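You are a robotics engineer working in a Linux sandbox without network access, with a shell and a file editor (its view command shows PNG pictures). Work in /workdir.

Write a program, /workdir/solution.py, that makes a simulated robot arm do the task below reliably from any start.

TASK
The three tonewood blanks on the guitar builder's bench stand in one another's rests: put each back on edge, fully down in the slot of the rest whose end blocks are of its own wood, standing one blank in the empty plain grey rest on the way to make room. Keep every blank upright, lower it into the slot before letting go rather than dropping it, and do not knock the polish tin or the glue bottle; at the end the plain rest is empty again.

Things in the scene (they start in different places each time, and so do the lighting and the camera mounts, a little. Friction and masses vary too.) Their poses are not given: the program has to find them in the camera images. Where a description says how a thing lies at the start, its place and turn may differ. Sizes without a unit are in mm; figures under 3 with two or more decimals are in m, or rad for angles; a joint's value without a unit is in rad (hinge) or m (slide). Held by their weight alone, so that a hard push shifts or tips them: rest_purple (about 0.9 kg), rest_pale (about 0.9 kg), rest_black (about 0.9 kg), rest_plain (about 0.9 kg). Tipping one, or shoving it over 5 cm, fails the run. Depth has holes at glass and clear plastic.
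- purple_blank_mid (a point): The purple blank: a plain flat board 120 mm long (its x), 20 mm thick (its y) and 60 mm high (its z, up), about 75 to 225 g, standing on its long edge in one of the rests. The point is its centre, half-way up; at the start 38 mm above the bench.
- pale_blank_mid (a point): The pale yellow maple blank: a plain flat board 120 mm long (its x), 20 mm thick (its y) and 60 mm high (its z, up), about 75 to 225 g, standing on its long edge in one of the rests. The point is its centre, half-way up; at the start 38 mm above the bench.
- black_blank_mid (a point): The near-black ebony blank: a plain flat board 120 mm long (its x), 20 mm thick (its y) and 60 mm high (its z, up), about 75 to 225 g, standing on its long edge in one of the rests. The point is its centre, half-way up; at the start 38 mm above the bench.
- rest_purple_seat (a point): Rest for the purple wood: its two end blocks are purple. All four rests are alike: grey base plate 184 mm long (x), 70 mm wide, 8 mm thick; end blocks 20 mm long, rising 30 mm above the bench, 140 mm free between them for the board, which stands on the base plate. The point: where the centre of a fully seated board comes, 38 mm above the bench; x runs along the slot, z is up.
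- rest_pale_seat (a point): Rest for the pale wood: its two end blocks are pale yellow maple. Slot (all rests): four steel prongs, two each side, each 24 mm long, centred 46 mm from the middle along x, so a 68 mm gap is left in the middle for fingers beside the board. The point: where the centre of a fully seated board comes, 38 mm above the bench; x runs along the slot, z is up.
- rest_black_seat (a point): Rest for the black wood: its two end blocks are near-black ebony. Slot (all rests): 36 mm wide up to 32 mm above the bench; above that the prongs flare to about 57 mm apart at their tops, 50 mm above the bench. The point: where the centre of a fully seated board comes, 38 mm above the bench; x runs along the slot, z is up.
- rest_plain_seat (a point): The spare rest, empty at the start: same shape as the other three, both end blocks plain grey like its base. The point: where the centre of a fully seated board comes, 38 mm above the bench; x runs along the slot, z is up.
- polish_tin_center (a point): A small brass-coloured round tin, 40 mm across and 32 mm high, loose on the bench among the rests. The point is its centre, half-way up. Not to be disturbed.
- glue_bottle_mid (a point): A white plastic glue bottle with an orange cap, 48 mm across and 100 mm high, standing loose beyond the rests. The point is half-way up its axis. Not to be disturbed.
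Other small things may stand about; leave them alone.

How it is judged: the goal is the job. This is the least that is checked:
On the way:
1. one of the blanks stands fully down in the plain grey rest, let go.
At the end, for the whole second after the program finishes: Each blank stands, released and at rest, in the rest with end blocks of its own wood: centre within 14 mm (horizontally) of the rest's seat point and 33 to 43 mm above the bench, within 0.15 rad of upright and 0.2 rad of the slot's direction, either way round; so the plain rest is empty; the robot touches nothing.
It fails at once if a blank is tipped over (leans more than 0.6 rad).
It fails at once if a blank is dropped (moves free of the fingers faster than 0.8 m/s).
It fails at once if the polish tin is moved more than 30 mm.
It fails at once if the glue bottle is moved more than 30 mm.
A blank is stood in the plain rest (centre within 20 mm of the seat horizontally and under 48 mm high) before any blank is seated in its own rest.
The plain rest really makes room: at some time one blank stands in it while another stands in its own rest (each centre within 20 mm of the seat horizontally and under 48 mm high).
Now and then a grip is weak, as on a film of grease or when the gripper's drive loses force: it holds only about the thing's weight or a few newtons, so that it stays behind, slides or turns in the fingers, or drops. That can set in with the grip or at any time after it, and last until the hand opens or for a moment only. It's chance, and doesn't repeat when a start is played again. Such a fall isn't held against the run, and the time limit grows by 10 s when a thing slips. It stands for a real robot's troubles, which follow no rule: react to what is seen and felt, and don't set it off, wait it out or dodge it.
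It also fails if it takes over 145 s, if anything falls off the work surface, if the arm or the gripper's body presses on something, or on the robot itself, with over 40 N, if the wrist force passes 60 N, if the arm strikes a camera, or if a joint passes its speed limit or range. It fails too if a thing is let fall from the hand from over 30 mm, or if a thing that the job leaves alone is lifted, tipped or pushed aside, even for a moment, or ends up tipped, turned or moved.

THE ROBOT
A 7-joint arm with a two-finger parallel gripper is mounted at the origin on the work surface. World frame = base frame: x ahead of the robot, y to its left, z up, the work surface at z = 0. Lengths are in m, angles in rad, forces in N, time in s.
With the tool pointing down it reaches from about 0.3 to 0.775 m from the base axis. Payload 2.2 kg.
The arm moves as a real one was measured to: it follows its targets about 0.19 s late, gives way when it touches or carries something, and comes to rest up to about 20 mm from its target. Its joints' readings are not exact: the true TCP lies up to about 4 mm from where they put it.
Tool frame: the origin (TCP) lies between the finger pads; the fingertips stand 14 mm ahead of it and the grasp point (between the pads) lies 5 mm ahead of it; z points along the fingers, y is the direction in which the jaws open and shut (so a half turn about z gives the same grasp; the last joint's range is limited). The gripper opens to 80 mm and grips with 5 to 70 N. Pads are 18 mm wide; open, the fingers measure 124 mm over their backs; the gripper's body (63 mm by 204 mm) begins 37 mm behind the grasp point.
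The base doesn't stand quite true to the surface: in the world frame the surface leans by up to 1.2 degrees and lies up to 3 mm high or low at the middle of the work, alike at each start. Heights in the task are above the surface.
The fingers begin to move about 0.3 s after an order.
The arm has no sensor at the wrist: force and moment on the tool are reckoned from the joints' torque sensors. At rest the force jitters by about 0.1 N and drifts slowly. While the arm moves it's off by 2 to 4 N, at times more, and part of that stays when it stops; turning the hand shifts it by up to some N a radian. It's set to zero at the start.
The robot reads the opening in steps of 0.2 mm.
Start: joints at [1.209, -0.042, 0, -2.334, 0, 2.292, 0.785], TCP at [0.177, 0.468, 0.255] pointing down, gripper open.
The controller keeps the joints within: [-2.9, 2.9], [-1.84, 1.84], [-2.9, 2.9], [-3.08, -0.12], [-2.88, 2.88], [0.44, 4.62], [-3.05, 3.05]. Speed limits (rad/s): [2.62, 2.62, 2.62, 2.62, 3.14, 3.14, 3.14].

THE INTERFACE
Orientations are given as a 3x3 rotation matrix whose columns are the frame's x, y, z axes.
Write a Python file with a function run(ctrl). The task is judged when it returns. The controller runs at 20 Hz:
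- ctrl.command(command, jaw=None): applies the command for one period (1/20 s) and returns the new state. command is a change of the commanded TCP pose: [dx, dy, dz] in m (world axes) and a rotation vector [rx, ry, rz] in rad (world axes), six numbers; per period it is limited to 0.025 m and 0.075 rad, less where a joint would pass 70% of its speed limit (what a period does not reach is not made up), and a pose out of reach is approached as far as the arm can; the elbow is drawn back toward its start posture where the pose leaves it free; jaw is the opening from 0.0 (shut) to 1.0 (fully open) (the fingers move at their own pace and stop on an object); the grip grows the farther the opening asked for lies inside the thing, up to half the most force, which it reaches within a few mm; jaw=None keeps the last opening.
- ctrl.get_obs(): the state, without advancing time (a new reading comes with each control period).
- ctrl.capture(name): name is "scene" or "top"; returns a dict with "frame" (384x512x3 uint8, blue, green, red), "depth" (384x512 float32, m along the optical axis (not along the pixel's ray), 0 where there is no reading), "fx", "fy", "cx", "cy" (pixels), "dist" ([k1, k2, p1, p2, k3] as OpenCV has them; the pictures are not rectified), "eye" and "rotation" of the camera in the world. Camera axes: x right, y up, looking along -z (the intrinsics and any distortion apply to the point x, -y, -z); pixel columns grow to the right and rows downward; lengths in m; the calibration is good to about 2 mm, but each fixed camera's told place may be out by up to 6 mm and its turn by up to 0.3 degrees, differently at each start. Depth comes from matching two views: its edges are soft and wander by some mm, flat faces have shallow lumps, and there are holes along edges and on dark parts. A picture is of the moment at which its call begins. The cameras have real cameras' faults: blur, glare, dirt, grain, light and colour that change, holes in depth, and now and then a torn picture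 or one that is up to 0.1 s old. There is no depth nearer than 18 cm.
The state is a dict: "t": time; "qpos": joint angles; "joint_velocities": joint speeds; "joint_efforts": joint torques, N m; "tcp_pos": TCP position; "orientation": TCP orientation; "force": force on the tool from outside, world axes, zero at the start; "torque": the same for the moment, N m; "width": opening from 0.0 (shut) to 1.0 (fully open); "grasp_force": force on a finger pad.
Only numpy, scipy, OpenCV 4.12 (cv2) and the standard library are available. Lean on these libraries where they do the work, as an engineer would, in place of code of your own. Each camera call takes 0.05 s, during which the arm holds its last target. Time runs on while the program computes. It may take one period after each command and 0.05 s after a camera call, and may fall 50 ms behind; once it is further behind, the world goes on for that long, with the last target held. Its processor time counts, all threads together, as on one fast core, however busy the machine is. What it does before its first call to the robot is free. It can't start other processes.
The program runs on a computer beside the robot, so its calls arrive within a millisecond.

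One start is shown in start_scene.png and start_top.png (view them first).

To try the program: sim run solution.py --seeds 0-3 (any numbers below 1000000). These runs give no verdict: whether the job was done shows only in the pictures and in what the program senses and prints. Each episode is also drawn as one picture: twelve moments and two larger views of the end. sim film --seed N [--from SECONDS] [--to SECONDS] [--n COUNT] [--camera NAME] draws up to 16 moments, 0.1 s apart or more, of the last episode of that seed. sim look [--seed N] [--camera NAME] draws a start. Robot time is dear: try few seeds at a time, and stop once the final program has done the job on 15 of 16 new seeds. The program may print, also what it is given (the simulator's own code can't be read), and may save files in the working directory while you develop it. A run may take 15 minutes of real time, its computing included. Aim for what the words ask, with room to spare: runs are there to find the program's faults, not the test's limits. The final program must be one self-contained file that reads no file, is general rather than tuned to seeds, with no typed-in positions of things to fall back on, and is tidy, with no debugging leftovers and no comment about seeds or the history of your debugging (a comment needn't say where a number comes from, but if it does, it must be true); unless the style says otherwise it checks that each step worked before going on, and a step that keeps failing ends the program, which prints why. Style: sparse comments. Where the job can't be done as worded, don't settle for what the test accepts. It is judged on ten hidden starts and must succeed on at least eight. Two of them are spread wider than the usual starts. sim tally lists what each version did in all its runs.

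View /workdir/start_scene.png

View /workdir/start_top.png

```bash
cd /workdir; ls -la; sim --help; sim run --help; sim look --help; nproc; python3 -c "import scipy,numpy;print(scipy.__version__,numpy.__version__)"
```

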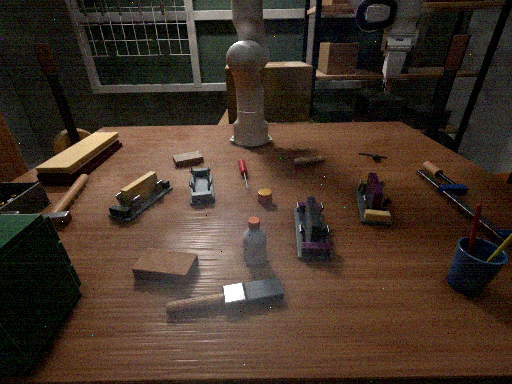

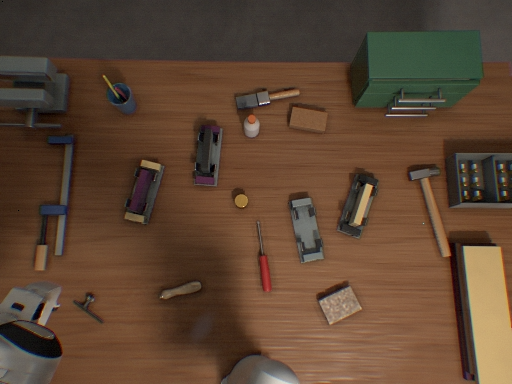

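```text
total 688
drwxr-xr-x  3 agent agent   4096 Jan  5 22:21 .
drwxr-xr-x 23 root  root    4096 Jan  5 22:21 ..
drwxr-xr-x  2 agent agent   4096 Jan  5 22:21 pics
-rw-r--r--  1 agent agent 418500 Jan  1  1970 start_scene.png
-rw-r--r--  1 agent agent 268282 Jan  1  1970 start_top.png
usage: sim [-h] {run,look,film,tally} ...

positional arguments:
  {run,look,film,tally}

options:
  -h, --help            show this help message and exit
usage: sim run [-h] [--seeds SEEDS] [--film] program

positional arguments:
  program

options:
  -h, --help     show this help message and exit
  --seeds SEEDS
  --film
usage: sim look [-h] [--seed SEED] [--camera CAMERA]

options:
  -h, --help       show this help message and exit
  --seed SEED
  --camera CAMERA
4
1.16.1 2.3.5
```

```bash
cd /workdir; mkdir -p data; cat > grab.py <<'E'
import pickle, os, numpy as np
def run(ctrl):
    o=ctrl.get_obs()
    d={'obs':o,'top':[ctrl.capture('top') for _ in range(8)],'scene':[ctrl.capture('scene') for _ in range(6)]}
    n='data/g_%d.pkl'%int(abs(d['top'][0]['eye'][0])*1e7)
    pickle.dump(d,open(n,'wb'))
    print(n)
    for k in('top','scene'):
        print({a:(np.round(b,4).tolist()) for a,b in d[k][0].items() if a not in('frame','depth')})
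    print(o)
E
time sim run grab.py --seeds 0-7; ls data pics
```

```text
seed 0: ran (2.0 s)
  peaks (forces smoothed over 0.04 s; joint_speed as a share of its limit): {'wrist_N': 0.02, 'joint_speed': 0.0}
  printed:
    data/g_2876522.pkl
    {'fx': 400.16, 'fy': 400.16, 'cx': 253.18, 'cy': 190.7, 'dist': [0.069, 0.0, 0.0, 0.0, 0.0], 'eye': [0.2877, 0.0026, 1.1818], 'rotation': [[-0.0257, 0.9753, -0.2192], [-0.9996, -0.0281, -0.008], [-0.0139, 0.2189, 0.9757]]}
    {'fx': 269.3689, 'fy': 269.3689, 'cx': 255.5, 'cy': 191.5, 'dist': [0.003, -0.0001, 0.0, 0.0, 0.0], 'eye': [1.129, 0.0075, 0.4469], 'rotation': [[0.019, -0.5396, 0.8417], [0.9997, -0.005, -0.0258], [0.0181, 0.8419, 0.5393]]}
    {'t': 0.0, 'qpos': array([ 1.20889871e+00, -3.50339226e-02, -7.04857610e-05, -2.33374994e+00,
            5.66258251e-08,  2.29249998e+00,  7.85402558e-01]), 'joint_velocities': array([-0.00376895, -0.00168695, -0.00313406, -0.00017411,  0.00172247,
            0.00586175,  0.00045013]), 'joint_efforts': array([  0.28189782, -28.11620594,   0.28009038,  21.10227676,
             0.45829324,   2.42837939,  -0.05138075]), 'tcp_pos': array([0.17694033, 0.4672914 , 0.25166186]), 'orientation': array([[ 3.54113820e-01,  9.35199736e-01, -2.20352770e-03],
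           [ 9.35181674e-01, -3.54120676e-01, -5.81231781e-03],
           [-6.21599280e-03, -2.47665725e-06, -9.99980681e-01]]), 'force': array([0., 0., 0.]), 'torque': array([-0.00264676, -0.00171202, -0.00398115]), 'grasp_force': 0.0, 'width': 1.0009937888198759}
seed 1: ran (2.0 s)
  peaks (forces smoothed over 0.04 s; joint_speed as a share of its limit): {'wrist_N': 0.02, 'joint_speed': 0.0}
  printed:
    data/g_2698389.pkl
    {'fx': 400.16, 'fy': 400.16, 'cx': 253.18, 'cy': 190.7, 'dist': [0.069, 0.0, 0.0, 0.0, 0.0], 'eye': [0.2698, 0.0129, 1.2027], 'rotation': [[-0.0402, 0.9731, -0.227], [-0.999, -0.044, -0.0118], [-0.0215, 0.2263, 0.9738]]}
    {'fx': 269.3689, 'fy': 269.3689, 'cx': 255.5, 'cy': 191.5, 'dist': [0.003, -0.0001, 0.0, 0.0, 0.0], 'eye': [1.1323, -0.0134, 0.4083], 'rotation': [[0.0685, -0.5029, 0.8616], [0.9974, 0.0164, -0.0698], [0.021, 0.8642, 0.5027]]}
    {'t': 0.0, 'qpos': array([ 1.20890032e+00, -3.50324489e-02, -7.27283041e-05, -2.33375154e+00,
            5.10875020e-07,  2.29250424e+00,  7.85399379e-01]), 'joint_velocities': array([-0.00322156, -0.00029677,  0.00400776,  0.00306424,  0.00219235,
            0.00302035,  0.00152257]), 'joint_efforts': array([  0.28413343, -28.09957091,   0.28808745,  21.12207891,
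             0.47311152,   2.43476841,  -0.05164121]), 'tcp_pos': array([0.17694062, 0.46729141, 0.25166081]), 'orientation': array([[ 3.54111723e-01,  9.35200531e-01, -2.20350613e-03],
           [ 9.35182476e-01, -3.54118578e-01, -5.81106528e-03],
           [-6.21481379e-03, -2.91398208e-06, -9.99980688e-01]]), 'force': array([0., 0., 0.]), 'torque': array([ 0.00392863, -0.00898854,  0.00265935]), 'grasp_force': 0.0, 'width': 1.0009937888198759}
seed 2: ran (2.0 s)
  peaks (forces smoothed over 0.04 s; joint_speed as a share of its limit): {'wrist_N': 0.02, 'joint_speed': 0.0}
  printed:
    data/g_2811880.pkl
    {'fx': 400.16, 'fy': 400.16, 'cx': 253.18, 'cy': 190.7, 'dist': [0.069, 0.0, 0.0, 0.0, 0.0], 'eye': [0.2812, 0.0298, 1.2084], 'rotation': [[-0.1065, 0.9691, -0.2225], [-0.9943, -0.1062, 0.0135], [-0.0105, 0.2227, 0.9748]]}
    {'fx': 269.3689, 'fy': 269.3689, 'cx': 255.5, 'cy': 191.5, 'dist': [0.003, -0.0001, 0.0, 0.0, 0.0], 'eye': [1.1485, 0.0139, 0.433], 'rotation': [[0.0017, -0.5277, 0.8494], [1.0, 0.0081, 0.003], [-0.0085, 0.8494, 0.5277]]}
    {'t': 0.0, 'qpos': array([ 1.20890248e+00, -3.50323939e-02, -7.16940832e-05, -2.33375009e+00,
           -1.23862489e-06,  2.29250553e+00,  7.85400451e-01]), 'joint_velocities': array([ 0.00230787,  0.00119678,  0.00220942, -0.00290312,  0.00173025,
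            0.00111033,  0.00036545]), 'joint_efforts': array([  0.28159772, -28.11483998,   0.26322508,  21.10209531,
             0.46285059,   2.42950839,  -0.06937417]), 'tcp_pos': array([0.17693958, 0.4672927 , 0.25166151]), 'orientation': array([[ 3.54108659e-01,  9.35201696e-01, -2.20127443e-03],
           [ 9.35183654e-01, -3.54115501e-01, -5.80903859e-03],
           [-6.21212814e-03, -1.56499899e-06, -9.99980705e-01]]), 'force': array([0., 0., 0.]), 'torque': array([ 0.00098941,  0.00516183, -0.00281133]), 'grasp_force': 0.0, 'width': 1.0009937888198759}
seed 3: ran (2.0 s)
  peaks (forces smoothed over 0.04 s; joint_speed as a share of its limit): {'wrist_N': 0.02, 'joint_speed': 0.0}
  printed:
    data/g_2942044.pkl
    {'fx': 400.16, 'fy': 400.16, 'cx': 253.18, 'cy': 190.7, 'dist': [0.069, 0.0, 0.0, 0.0, 0.0], 'eye': [0.2942, 0.013, 1.2093], 'rotation': [[0.0232, 0.981, -0.1928], [-0.9996, 0.0195, -0.0213], [-0.0171, 0.1932, 0.981]]}
    {'fx': 269.3689, 'fy': 269.3689, 'cx': 255.5, 'cy': 191.5, 'dist': [0.003, -0.0001, 0.0, 0.0, 0.0], 'eye': [1.1477, -0.0016, 0.4341], 'rotation': [[0.0235, -0.5304, 0.8474], [0.9997, 0.0082, -0.0225], [0.005, 0.8477, 0.5305]]}
    {'t': 0.0, 'qpos': array([ 1.20890092e+00, -3.50326832e-02, -7.33001757e-05, -2.33375027e+00,
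            2.67511508e-06,  2.29250339e+00,  7.85400958e-01]), 'joint_velocities': array([ 3.53900028e-04,  1.93556691e-03, -7.72617671e-04, -2.03155495e-03,
           -8.33201657e-05, -2.09869346e-03, -1.22709440e-04]), 'joint_efforts': array([  0.29848662, -28.10773625,   0.27191004,  21.08690332,
             0.46241811,   2.43916378,  -0.04816941]), 'tcp_pos': array([0.17694053, 0.46729182, 0.2516614 ]), 'orientation': array([[ 3.54114506e-01,  9.35199473e-01, -2.20481214e-03],
           [ 9.35181427e-01, -3.54121370e-01, -5.80987046e-03],
           [-6.21415889e-03, -4.53995387e-06, -9.99980692e-01]]), 'force': array([0., 0., 0.]), 'torque': array([-0.00261468, -0.00363487, -0.00555835]), 'grasp_force': 0.0, 'width': 1.0009937888198759}
seed 4: ran (2.0 s)
  peaks (forces smoothed over 0.04 s; joint_speed as a share of its limit): {'wrist_N': 0.02, 'joint_speed': 0.0}
  printed:
    data/g_2708464.pkl
    {'fx': 400.16, 'fy': 400.16, 'cx': 253.18, 'cy': 190.7, 'dist': [0.069, 0.0, 0.0, 0.0, 0.0], 'eye': [0.2708, -0.0002, 1.206], 'rotation': [[0.0885, 0.9697, -0.2278], [-0.9961, 0.0847, -0.0264], [-0.0063, 0.2292, 0.9734]]}
    {'fx': 269.3689, 'fy': 269.3689, 'cx': 255.5, 'cy': 191.5, 'dist': [0.003, -0.0001, 0.0, 0.0, 0.0], 'eye': [1.1453, 0.0235, 0.434], 'rotation': [[0.0283, -0.5009, 0.865], [0.9996, 0.0114, -0.0261], [0.0032, 0.8654, 0.501]]}
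    {'t': 0.0, 'qpos': array([ 1.20890070e+00, -3.50323812e-02, -7.21481639e-05, -2.33374898e+00,
            8.46309726e-07,  2.29250328e+00,  7.85397468e-01]), 'joint_velocities': array([-0.00110792, -0.00179895, -0.00175242,  0.00070872,  0.00135236,
           -0.0005709 , -0.00013242]), 'joint_efforts': array([  0.28756749, -28.1283028 ,   0.26583106,  21.10514598,
             0.45485062,   2.45140807,  -0.073404  ]), 'tcp_pos': array([0.17694043, 0.46729236, 0.25166179]), 'orientation': array([[ 3.54109250e-01,  9.35201468e-01, -2.20317430e-03],
           [ 9.35183423e-01, -3.54116104e-01, -5.80955206e-03],
           [-6.21328111e-03, -3.15595651e-06, -9.99980697e-01]]), 'force': array([0., 0., 0.]), 'torque': array([ 0.01032418, -0.00741526,  0.01108699]), 'grasp_force': 0.0, 'width': 1.0009937888198759}
seed 5: ran (2.0 s)
  peaks (forces smoothed over 0.04 s; joint_speed as a share of its limit): {'wrist_N': 0.02, 'joint_speed': 0.0}
  printed:
    data/g_2799210.pkl
    {'fx': 400.16, 'fy': 400.16, 'cx': 253.18, 'cy': 190.7, 'dist': [0.069, 0.0, 0.0, 0.0, 0.0], 'eye': [0.2799, 0.0248, 1.194], 'rotation': [[-0.1089, 0.9705, -0.2153], [-0.9939, -0.1097, 0.0081], [-0.0158, 0.2149, 0.9765]]}
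    {'fx': 269.3689, 'fy': 269.3689, 'cx': 255.5, 'cy': 191.5, 'dist': [0.003, -0.0001, 0.0, 0.0, 0.0], 'eye': [1.1355, -0.0045, 0.4327], 'rotation': [[0.0222, -0.5207, 0.8535], [0.9993, -0.0142, -0.0346], [0.0301, 0.8536, 0.52]]}
    {'t': 0.0, 'qpos': array([ 1.20890104e+00, -3.50340863e-02, -7.25662869e-05, -2.33375272e+00,
            1.15178094e-06,  2.29250126e+00,  7.85396981e-01]), 'joint_velocities': array([-0.00186167, -0.00345485,  0.00110442, -0.00023247,  0.00156669,
           -0.00454226, -0.00230275]), 'joint_efforts': array([  0.29450592, -28.13234316,   0.28107733,  21.07924631,
             0.45184879,   2.42537711,  -0.04459224]), 'tcp_pos': array([0.17693981, 0.4672907 , 0.25166086]), 'orientation': array([[ 3.54109040e-01,  9.35201543e-01, -2.20483961e-03],
           [ 9.35183475e-01, -3.54115904e-01, -5.81325957e-03],
           [-6.21733809e-03, -3.40180214e-06, -9.99980672e-01]]), 'force': array([0., 0., 0.]), 'torque': array([-0.00087251,  0.00233544,  0.00374373]), 'grasp_force': 0.0, 'width': 1.0009937888198759}
seed 6: ran (2.0 s)
  peaks (forces smoothed over 0.04 s; joint_speed as a share of its limit): {'wrist_N': 0.02, 'joint_speed': 0.0}
  printed:
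    data/g_3070516.pkl
    {'fx': 400.16, 'fy': 400.16, 'cx': 253.18, 'cy': 190.7, 'dist': [0.069, 0.0, 0.0, 0.0, 0.0], 'eye': [0.3071, -0.0012, 1.1966], 'rotation': [[0.0126, 0.979, -0.2035], [-0.9999, 0.0108, -0.0099], [-0.0075, 0.2036, 0.979]]}
    {'fx': 269.3689, 'fy': 269.3689, 'cx': 255.5, 'cy': 191.5, 'dist': [0.003, -0.0001, 0.0, 0.0, 0.0], 'eye': [1.1308, 0.0018, 0.4394], 'rotation': [[0.0475, -0.529, 0.8473], [0.9988, 0.0127, -0.048], [0.0146, 0.8485, 0.529]]}
    {'t': 0.0, 'qpos': array([ 1.20889857e+00, -3.50343504e-02, -7.26243680e-05, -2.33375096e+00,
           -1.77302343e-06,  2.29250525e+00,  7.85399764e-01]), 'joint_velocities': array([ 0.00022116, -0.002092  , -0.00122844,  0.00098561,  0.00067857,
           -0.0007996 ,  0.00022208]), 'joint_efforts': array([  0.30167481, -28.10043293,   0.28080031,  21.10526093,
             0.4444982 ,   2.43803529,  -0.06325547]), 'tcp_pos': array([0.1769418 , 0.4672916 , 0.25166209]), 'orientation': array([[ 3.54112220e-01,  9.35200349e-01, -2.20067248e-03],
           [ 9.35182311e-01, -3.54119059e-01, -5.80840429e-03],
           [-6.21132178e-03, -1.20303477e-06, -9.99980710e-01]]), 'force': array([0., 0., 0.]), 'torque': array([0.00454206, 0.0016529 , 0.00210664]), 'grasp_force': 0.0, 'width': 1.0009937888198759}
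seed 7: ran (2.0 s)
  peaks (forces smoothed over 0.04 s; joint_speed as a share of its limit): {'wrist_N': 0.02, 'joint_speed': 0.0}
  printed:
    data/g_2668703.pkl
    {'fx': 400.16, 'fy': 400.16, 'cx': 253.18, 'cy': 190.7, 'dist': [0.069, 0.0, 0.0, 0.0, 0.0], 'eye': [0.2669, 0.0037, 1.1866], 'rotation': [[0.1095, 0.9667, -0.2315], [-0.994, 0.1058, -0.0281], [-0.0026, 0.2332, 0.9724]]}
    {'fx': 269.3689, 'fy': 269.3689, 'cx': 255.5, 'cy': 191.5, 'dist': [0.003, -0.0001, 0.0, 0.0, 0.0], 'eye': [1.1238, -0.0092, 0.4076], 'rotation': [[0.0438, -0.508, 0.8603], [0.999, 0.0321, -0.0319], [-0.0114, 0.8608, 0.5088]]}
    {'t': 0.0, 'qpos': array([ 1.20889916e+00, -3.50323264e-02, -7.29669908e-05, -2.33375334e+00,
            8.59272604e-07,  2.29250178e+00,  7.85399679e-01]), 'joint_velocities': array([ 0.00014383,  0.00019194,  0.00303802, -0.00231944,  0.0012961 ,
            0.00164342, -0.00153421]), 'joint_efforts': array([  0.31603126, -28.12637481,   0.25313368,  21.1206549 ,
             0.45362752,   2.41049504,  -0.05015811]), 'tcp_pos': array([0.1769408 , 0.46729002, 0.25165976]), 'orientation': array([[ 3.54113520e-01,  9.35199846e-01, -2.20531805e-03],
           [ 9.35181767e-01, -3.54120387e-01, -5.81506370e-03],
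           [-6.21919476e-03, -3.18055585e-06, -9.99980661e-01]]), 'force': array([0., 0., 0.]), 'torque': array([-0.00554437,  0.00371298,  0.01005871]), 'grasp_force': 0.0, 'width': 1.0009937888198759}
8 run
data:
g_2668703.pkl
g_2698389.pkl
g_2708464.pkl
g_2799210.pkl
g_2811880.pkl
g_2876522.pkl
g_2942044.pkl
g_3070516.pkl

pics:

real	0m16.312s
user	0m0.026s
sys	0m0.004s
```

```bash
cd /workdir; i=0; for n in 2876522 2698389 2811880 2942044 2708464 2799210 3070516 2668703; do mv data/g_$n.pkl data/s$i.pkl; i=$((i+1)); done
cat > v.py <<'E'
import pickle,numpy as np,cv2
D=[pickle.load(open(f'data/s{i}.pkl','rb')) for i in range(8)]
T=[d['top'][0]['frame'] for d in D]
cv2.imwrite('pics/a.png',np.vstack([np.hstack(T[:3]),np.hstack(T[3:6]),np.hstack(T[6:]+[T[0]*0])]))
T=[np.median([c['frame'] for c in d['scene']],0).astype(np.uint8) for d in D]
cv2.imwrite('pics/b.png',np.vstack([np.hstack(T[:3]),np.hstack(T[3:6]),np.hstack(T[6:]+[T[0]*0])]))
def cloud(c,d):
    u,v=np.meshgrid(np.arange(512.),np.arange(384.))
    K=np.array([[c['fx'],0,c['cx']],[0,c['fy'],c['cy']],[0,0,1]])
    n=cv2.undistortPoints(np.stack([u,v],-1).reshape(-1,1,2),K,np.array(c['dist'])).reshape(384,512,2)
    r=np.dstack([n[...,0],-n[...,1],-np.ones((384,512))])@np.array(c['rotation']).T
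    return r*d[...,None]+c['eye']
rows=[]
for cam in('top','scene'):
    cs=D[0][cam]
    dd=np.array([c['depth'] for c in cs]);dd[dd==0]=np.nan
    o=[np.median([c['frame'] for c in cs],0).astype(np.uint8)]
    for d in(dd[0],np.nanmedian(dd,0)):
        z=cloud(cs[0],d)[...,2]
        im=cv2.applyColorMap(np.clip(np.nan_to_num((z+.015)/.1*255),0,255).astype(np.uint8),cv2.COLORMAP_TURBO);im[np.isnan(z)]=0
        o.append(im)
    rows.append(np.vstack([cv2.resize(x[100:280,100:410],None,fx=3,fy=3,interpolation=cv2.INTER_NEAREST) for x in o]))
cv2.imwrite('pics/c.png',np.hstack(rows))
E
python3 v.py
```

View /workdir/pics/a.png

View /workdir/pics/b.png

View /workdir/pics/c.png

```text
/workdir/v.py:18: RuntimeWarning: All-NaN slice encountered
  for d in(dd[0],np.nanmedian(dd,0)):
```

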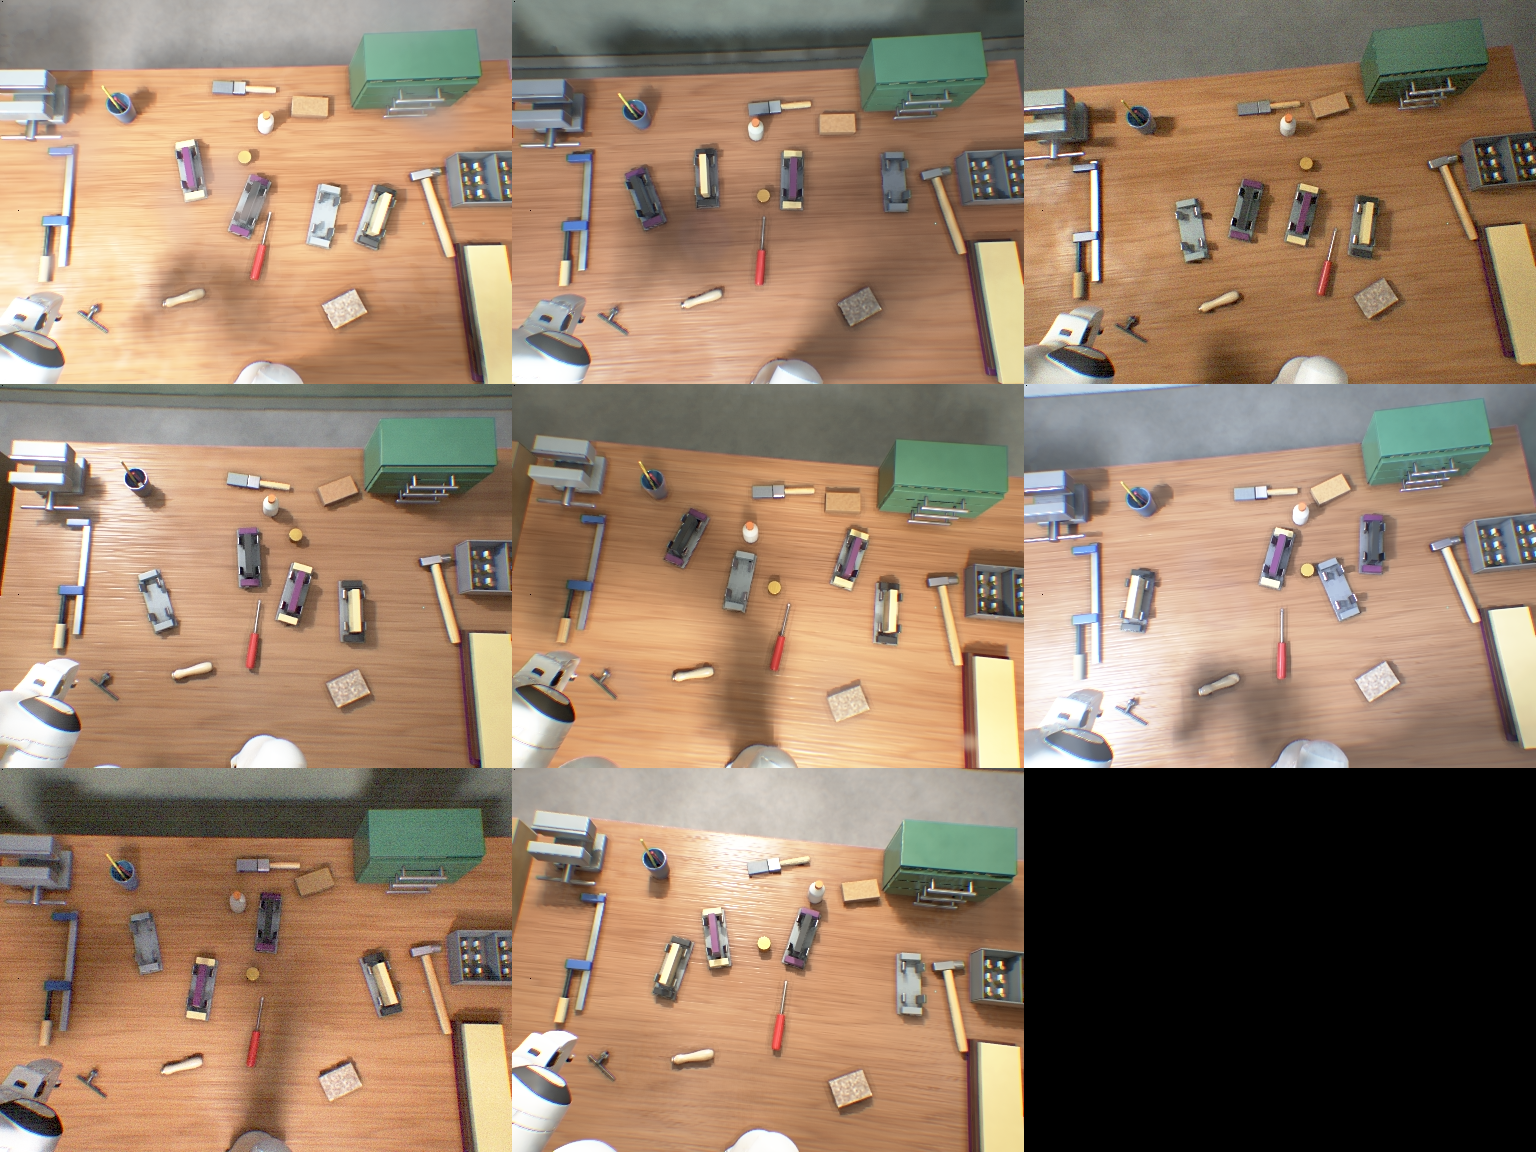

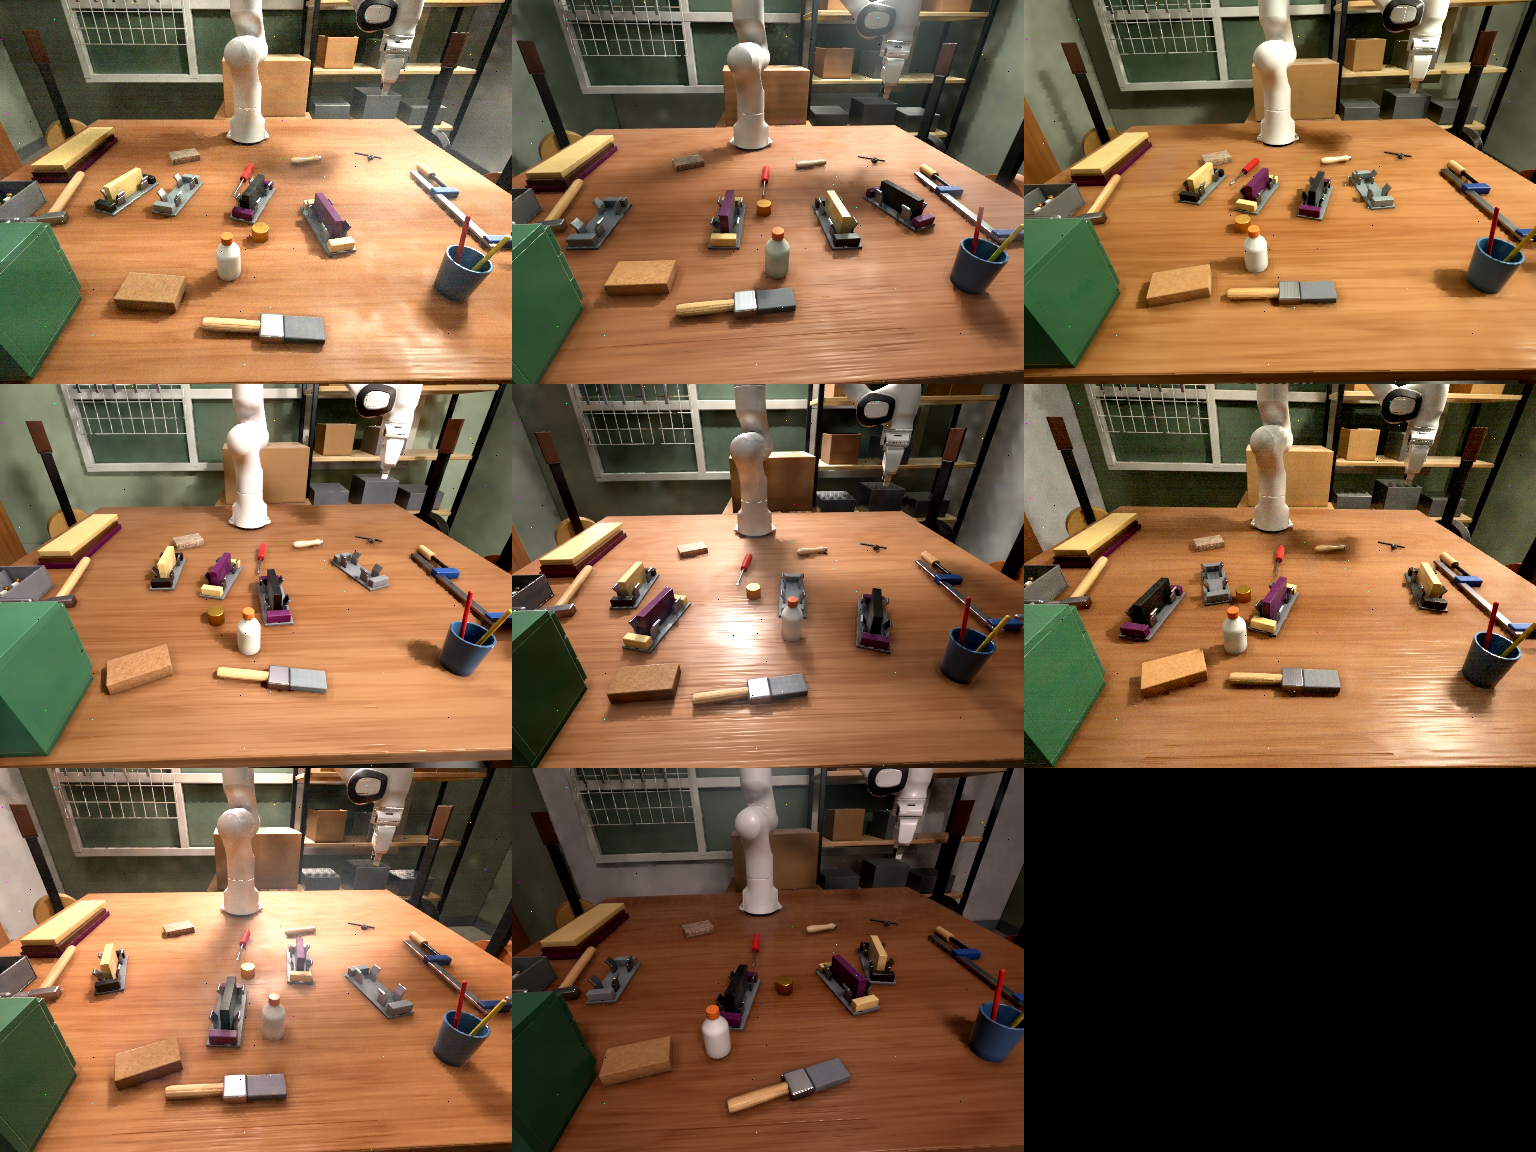

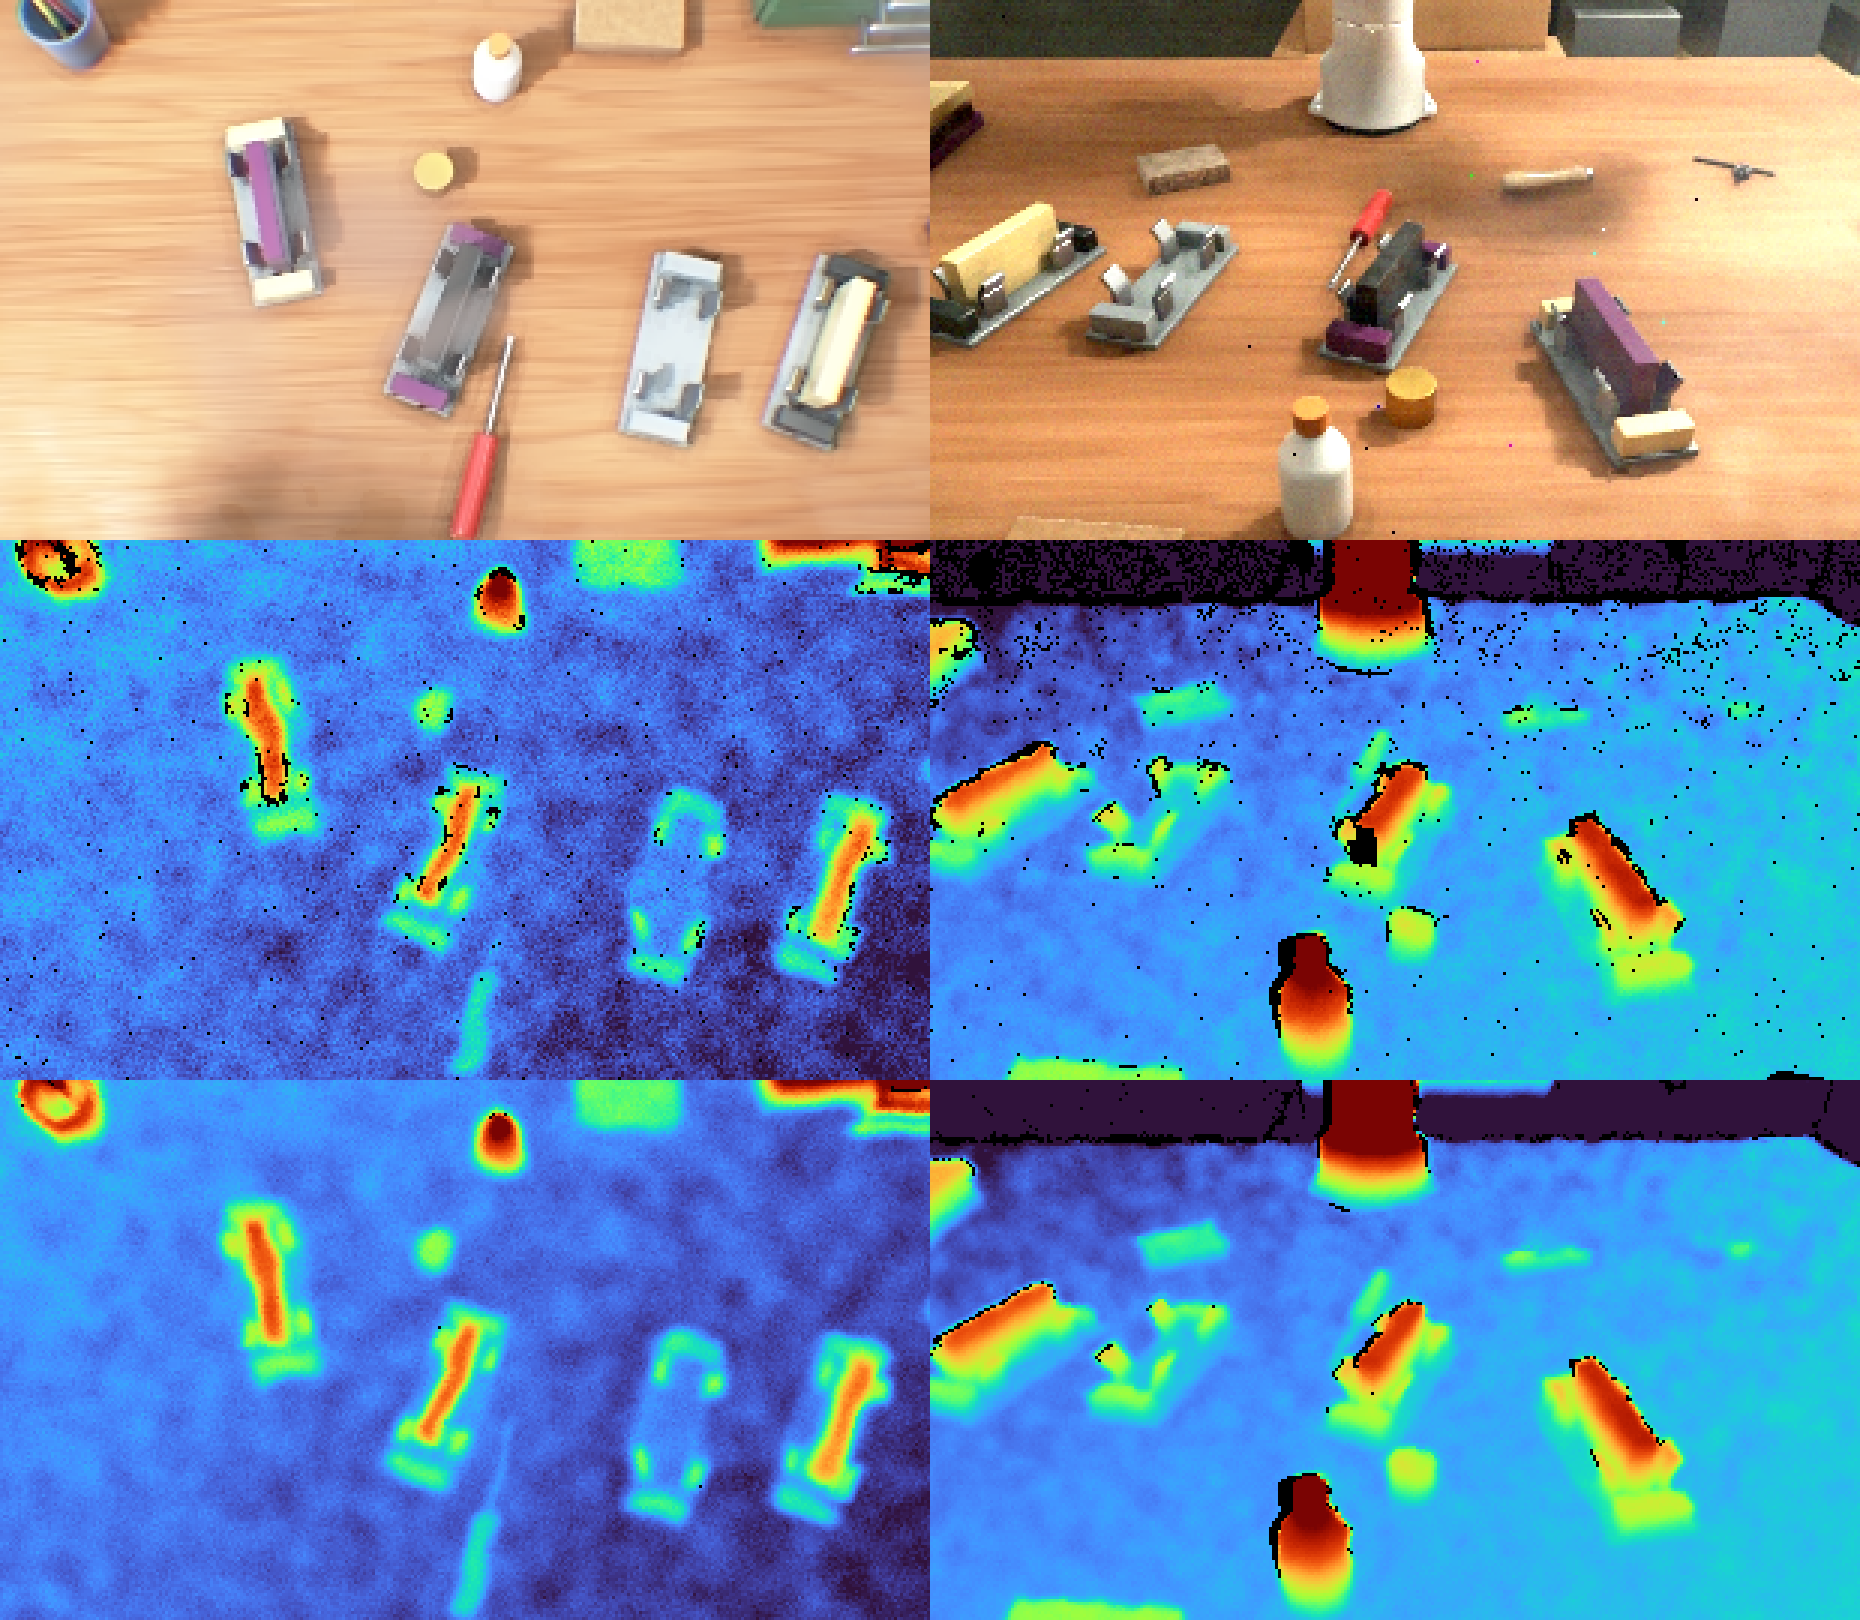

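```bash
cd /workdir; cat > p0.py <<'E'
import pickle,numpy as np,cv2,time,warnings
from scipy import ndimage as ndi, optimize as opt
warnings.simplefilter('ignore')
np.set_printoptions(precision=4,suppress=True,linewidth=170)
CELL=.002;X0,Y0=.15,-.65;NX,NY=375,650
class View:
    def __init__(s,cs):
        c=cs[0];s.eye=np.array(c['eye']);s.R=np.array(c['rotation'])*[1,-1,-1]
        s.K=np.array([[c['fx'],0,c['cx']],[0,c['fy'],c['cy']],[0,0,1]]);s.dist=np.array(c['dist'])
        u,v=np.meshgrid(np.arange(512.),np.arange(384.))
        n=cv2.undistortPoints(np.stack([u,v],-1).reshape(-1,1,2),s.K,s.dist).reshape(384,512,2)
        s.rays=np.dstack([n,np.ones((384,512))])@s.R.T
        dd=np.array([c['depth'] for c in cs]);dd[dd==0]=np.nan
        s.P=s.rays*np.nanmedian(dd,0)[...,None]+s.eye
        s.im=np.median([c['frame'] for c in cs],0).astype(np.float32)
        P=s.P.reshape(-1,3);P=P[(P[:,0]>.3)&(P[:,0]<.8)&(abs(P[:,1])<.45)]
        A=np.c_[P[:,0]-.55,P[:,1],np.ones(len(P))];k=abs(P[:,2])<.03
        for t in(.012,.006,.004,.004):
            s.pl=np.linalg.lstsq(A[k],P[k,2],rcond=None)[0];k=abs(A@s.pl-P[:,2])<t
        s.h=s.P[...,2]-(s.pl[0]*(s.P[...,0]-.55)+s.pl[1]*s.P[...,1]+s.pl[2])
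        i=np.round((s.P[...,0]-X0)/CELL);j=np.round((s.P[...,1]-Y0)/CELL)
        k=(i>=0)&(i<NX)&(j>=0)&(j<NY)
        H=np.full((NX,NY),-1.,np.float32);np.maximum.at(H,(i[k].astype(int),j[k].astype(int)),s.h[k])
        d,ix=ndi.distance_transform_edt(H==-1,return_indices=True);s.H=H[tuple(ix)];s.d=d
    def proj(s,P):
        return cv2.projectPoints((P-s.eye)@s.R,np.zeros(3),np.zeros(3),s.K,s.dist)[0].reshape(-1,2)
if __name__=='__main__':
  ims=[]
  for i in range(8):
    d=pickle.load(open(f'data/s{i}.pkl','rb'))
    V=[View(d[k]) for k in('top','scene')]
    print(i,V[0].pl,V[1].pl)
    r=[]
    for v in V:
        im=cv2.applyColorMap(np.clip((v.H+.01)/.09*255,0,255).astype(np.uint8),cv2.COLORMAP_TURBO);im[v.d>2.5]=0;r.append(im)
    v=V[0];x,y=np.meshgrid(X0+CELL*np.arange(NX),Y0+CELL*np.arange(NY),indexing='ij')
    uv=v.proj(np.stack([x,y,v.pl[0]*(x-.55)+v.pl[1]*y+v.pl[2]+.03],-1).reshape(-1,3)).reshape(NX,NY,2).astype(np.float32)
    r.append(cv2.remap(v.im,uv,None,cv2.INTER_LINEAR).astype(np.uint8))
    ims.append(np.hstack(r))
  cv2.imwrite('pics/a.png',np.vstack([ims[i] for i in(1,5,6,7)]))
E
python3 p0.py
```

View /workdir/pics/a.png

```text
0 [ 0.0155  0.0133 -0.0027] [0.0096 0.0148 0.006 ]
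1 [ 0.0125  0.0162 -0.0013] [ 0.0148  0.0142 -0.0025]
2 [0.0183 0.011  0.    ] [ 0.0141  0.0171 -0.0038]
3 [0.0144 0.0079 0.0089] [ 0.0149  0.01   -0.0051]
4 [ 0.0119  0.0112 -0.0033] [0.0116 0.0121 0.0032]
5 [ 0.0144  0.0122 -0.0001] [ 0.0124  0.0093 -0.0011]
6 [0.0159 0.0073 0.0018] [0.0162 0.0119 0.001 ]
7 [ 0.0191  0.0105 -0.0062] [ 0.0125  0.0123 -0.0028]
```

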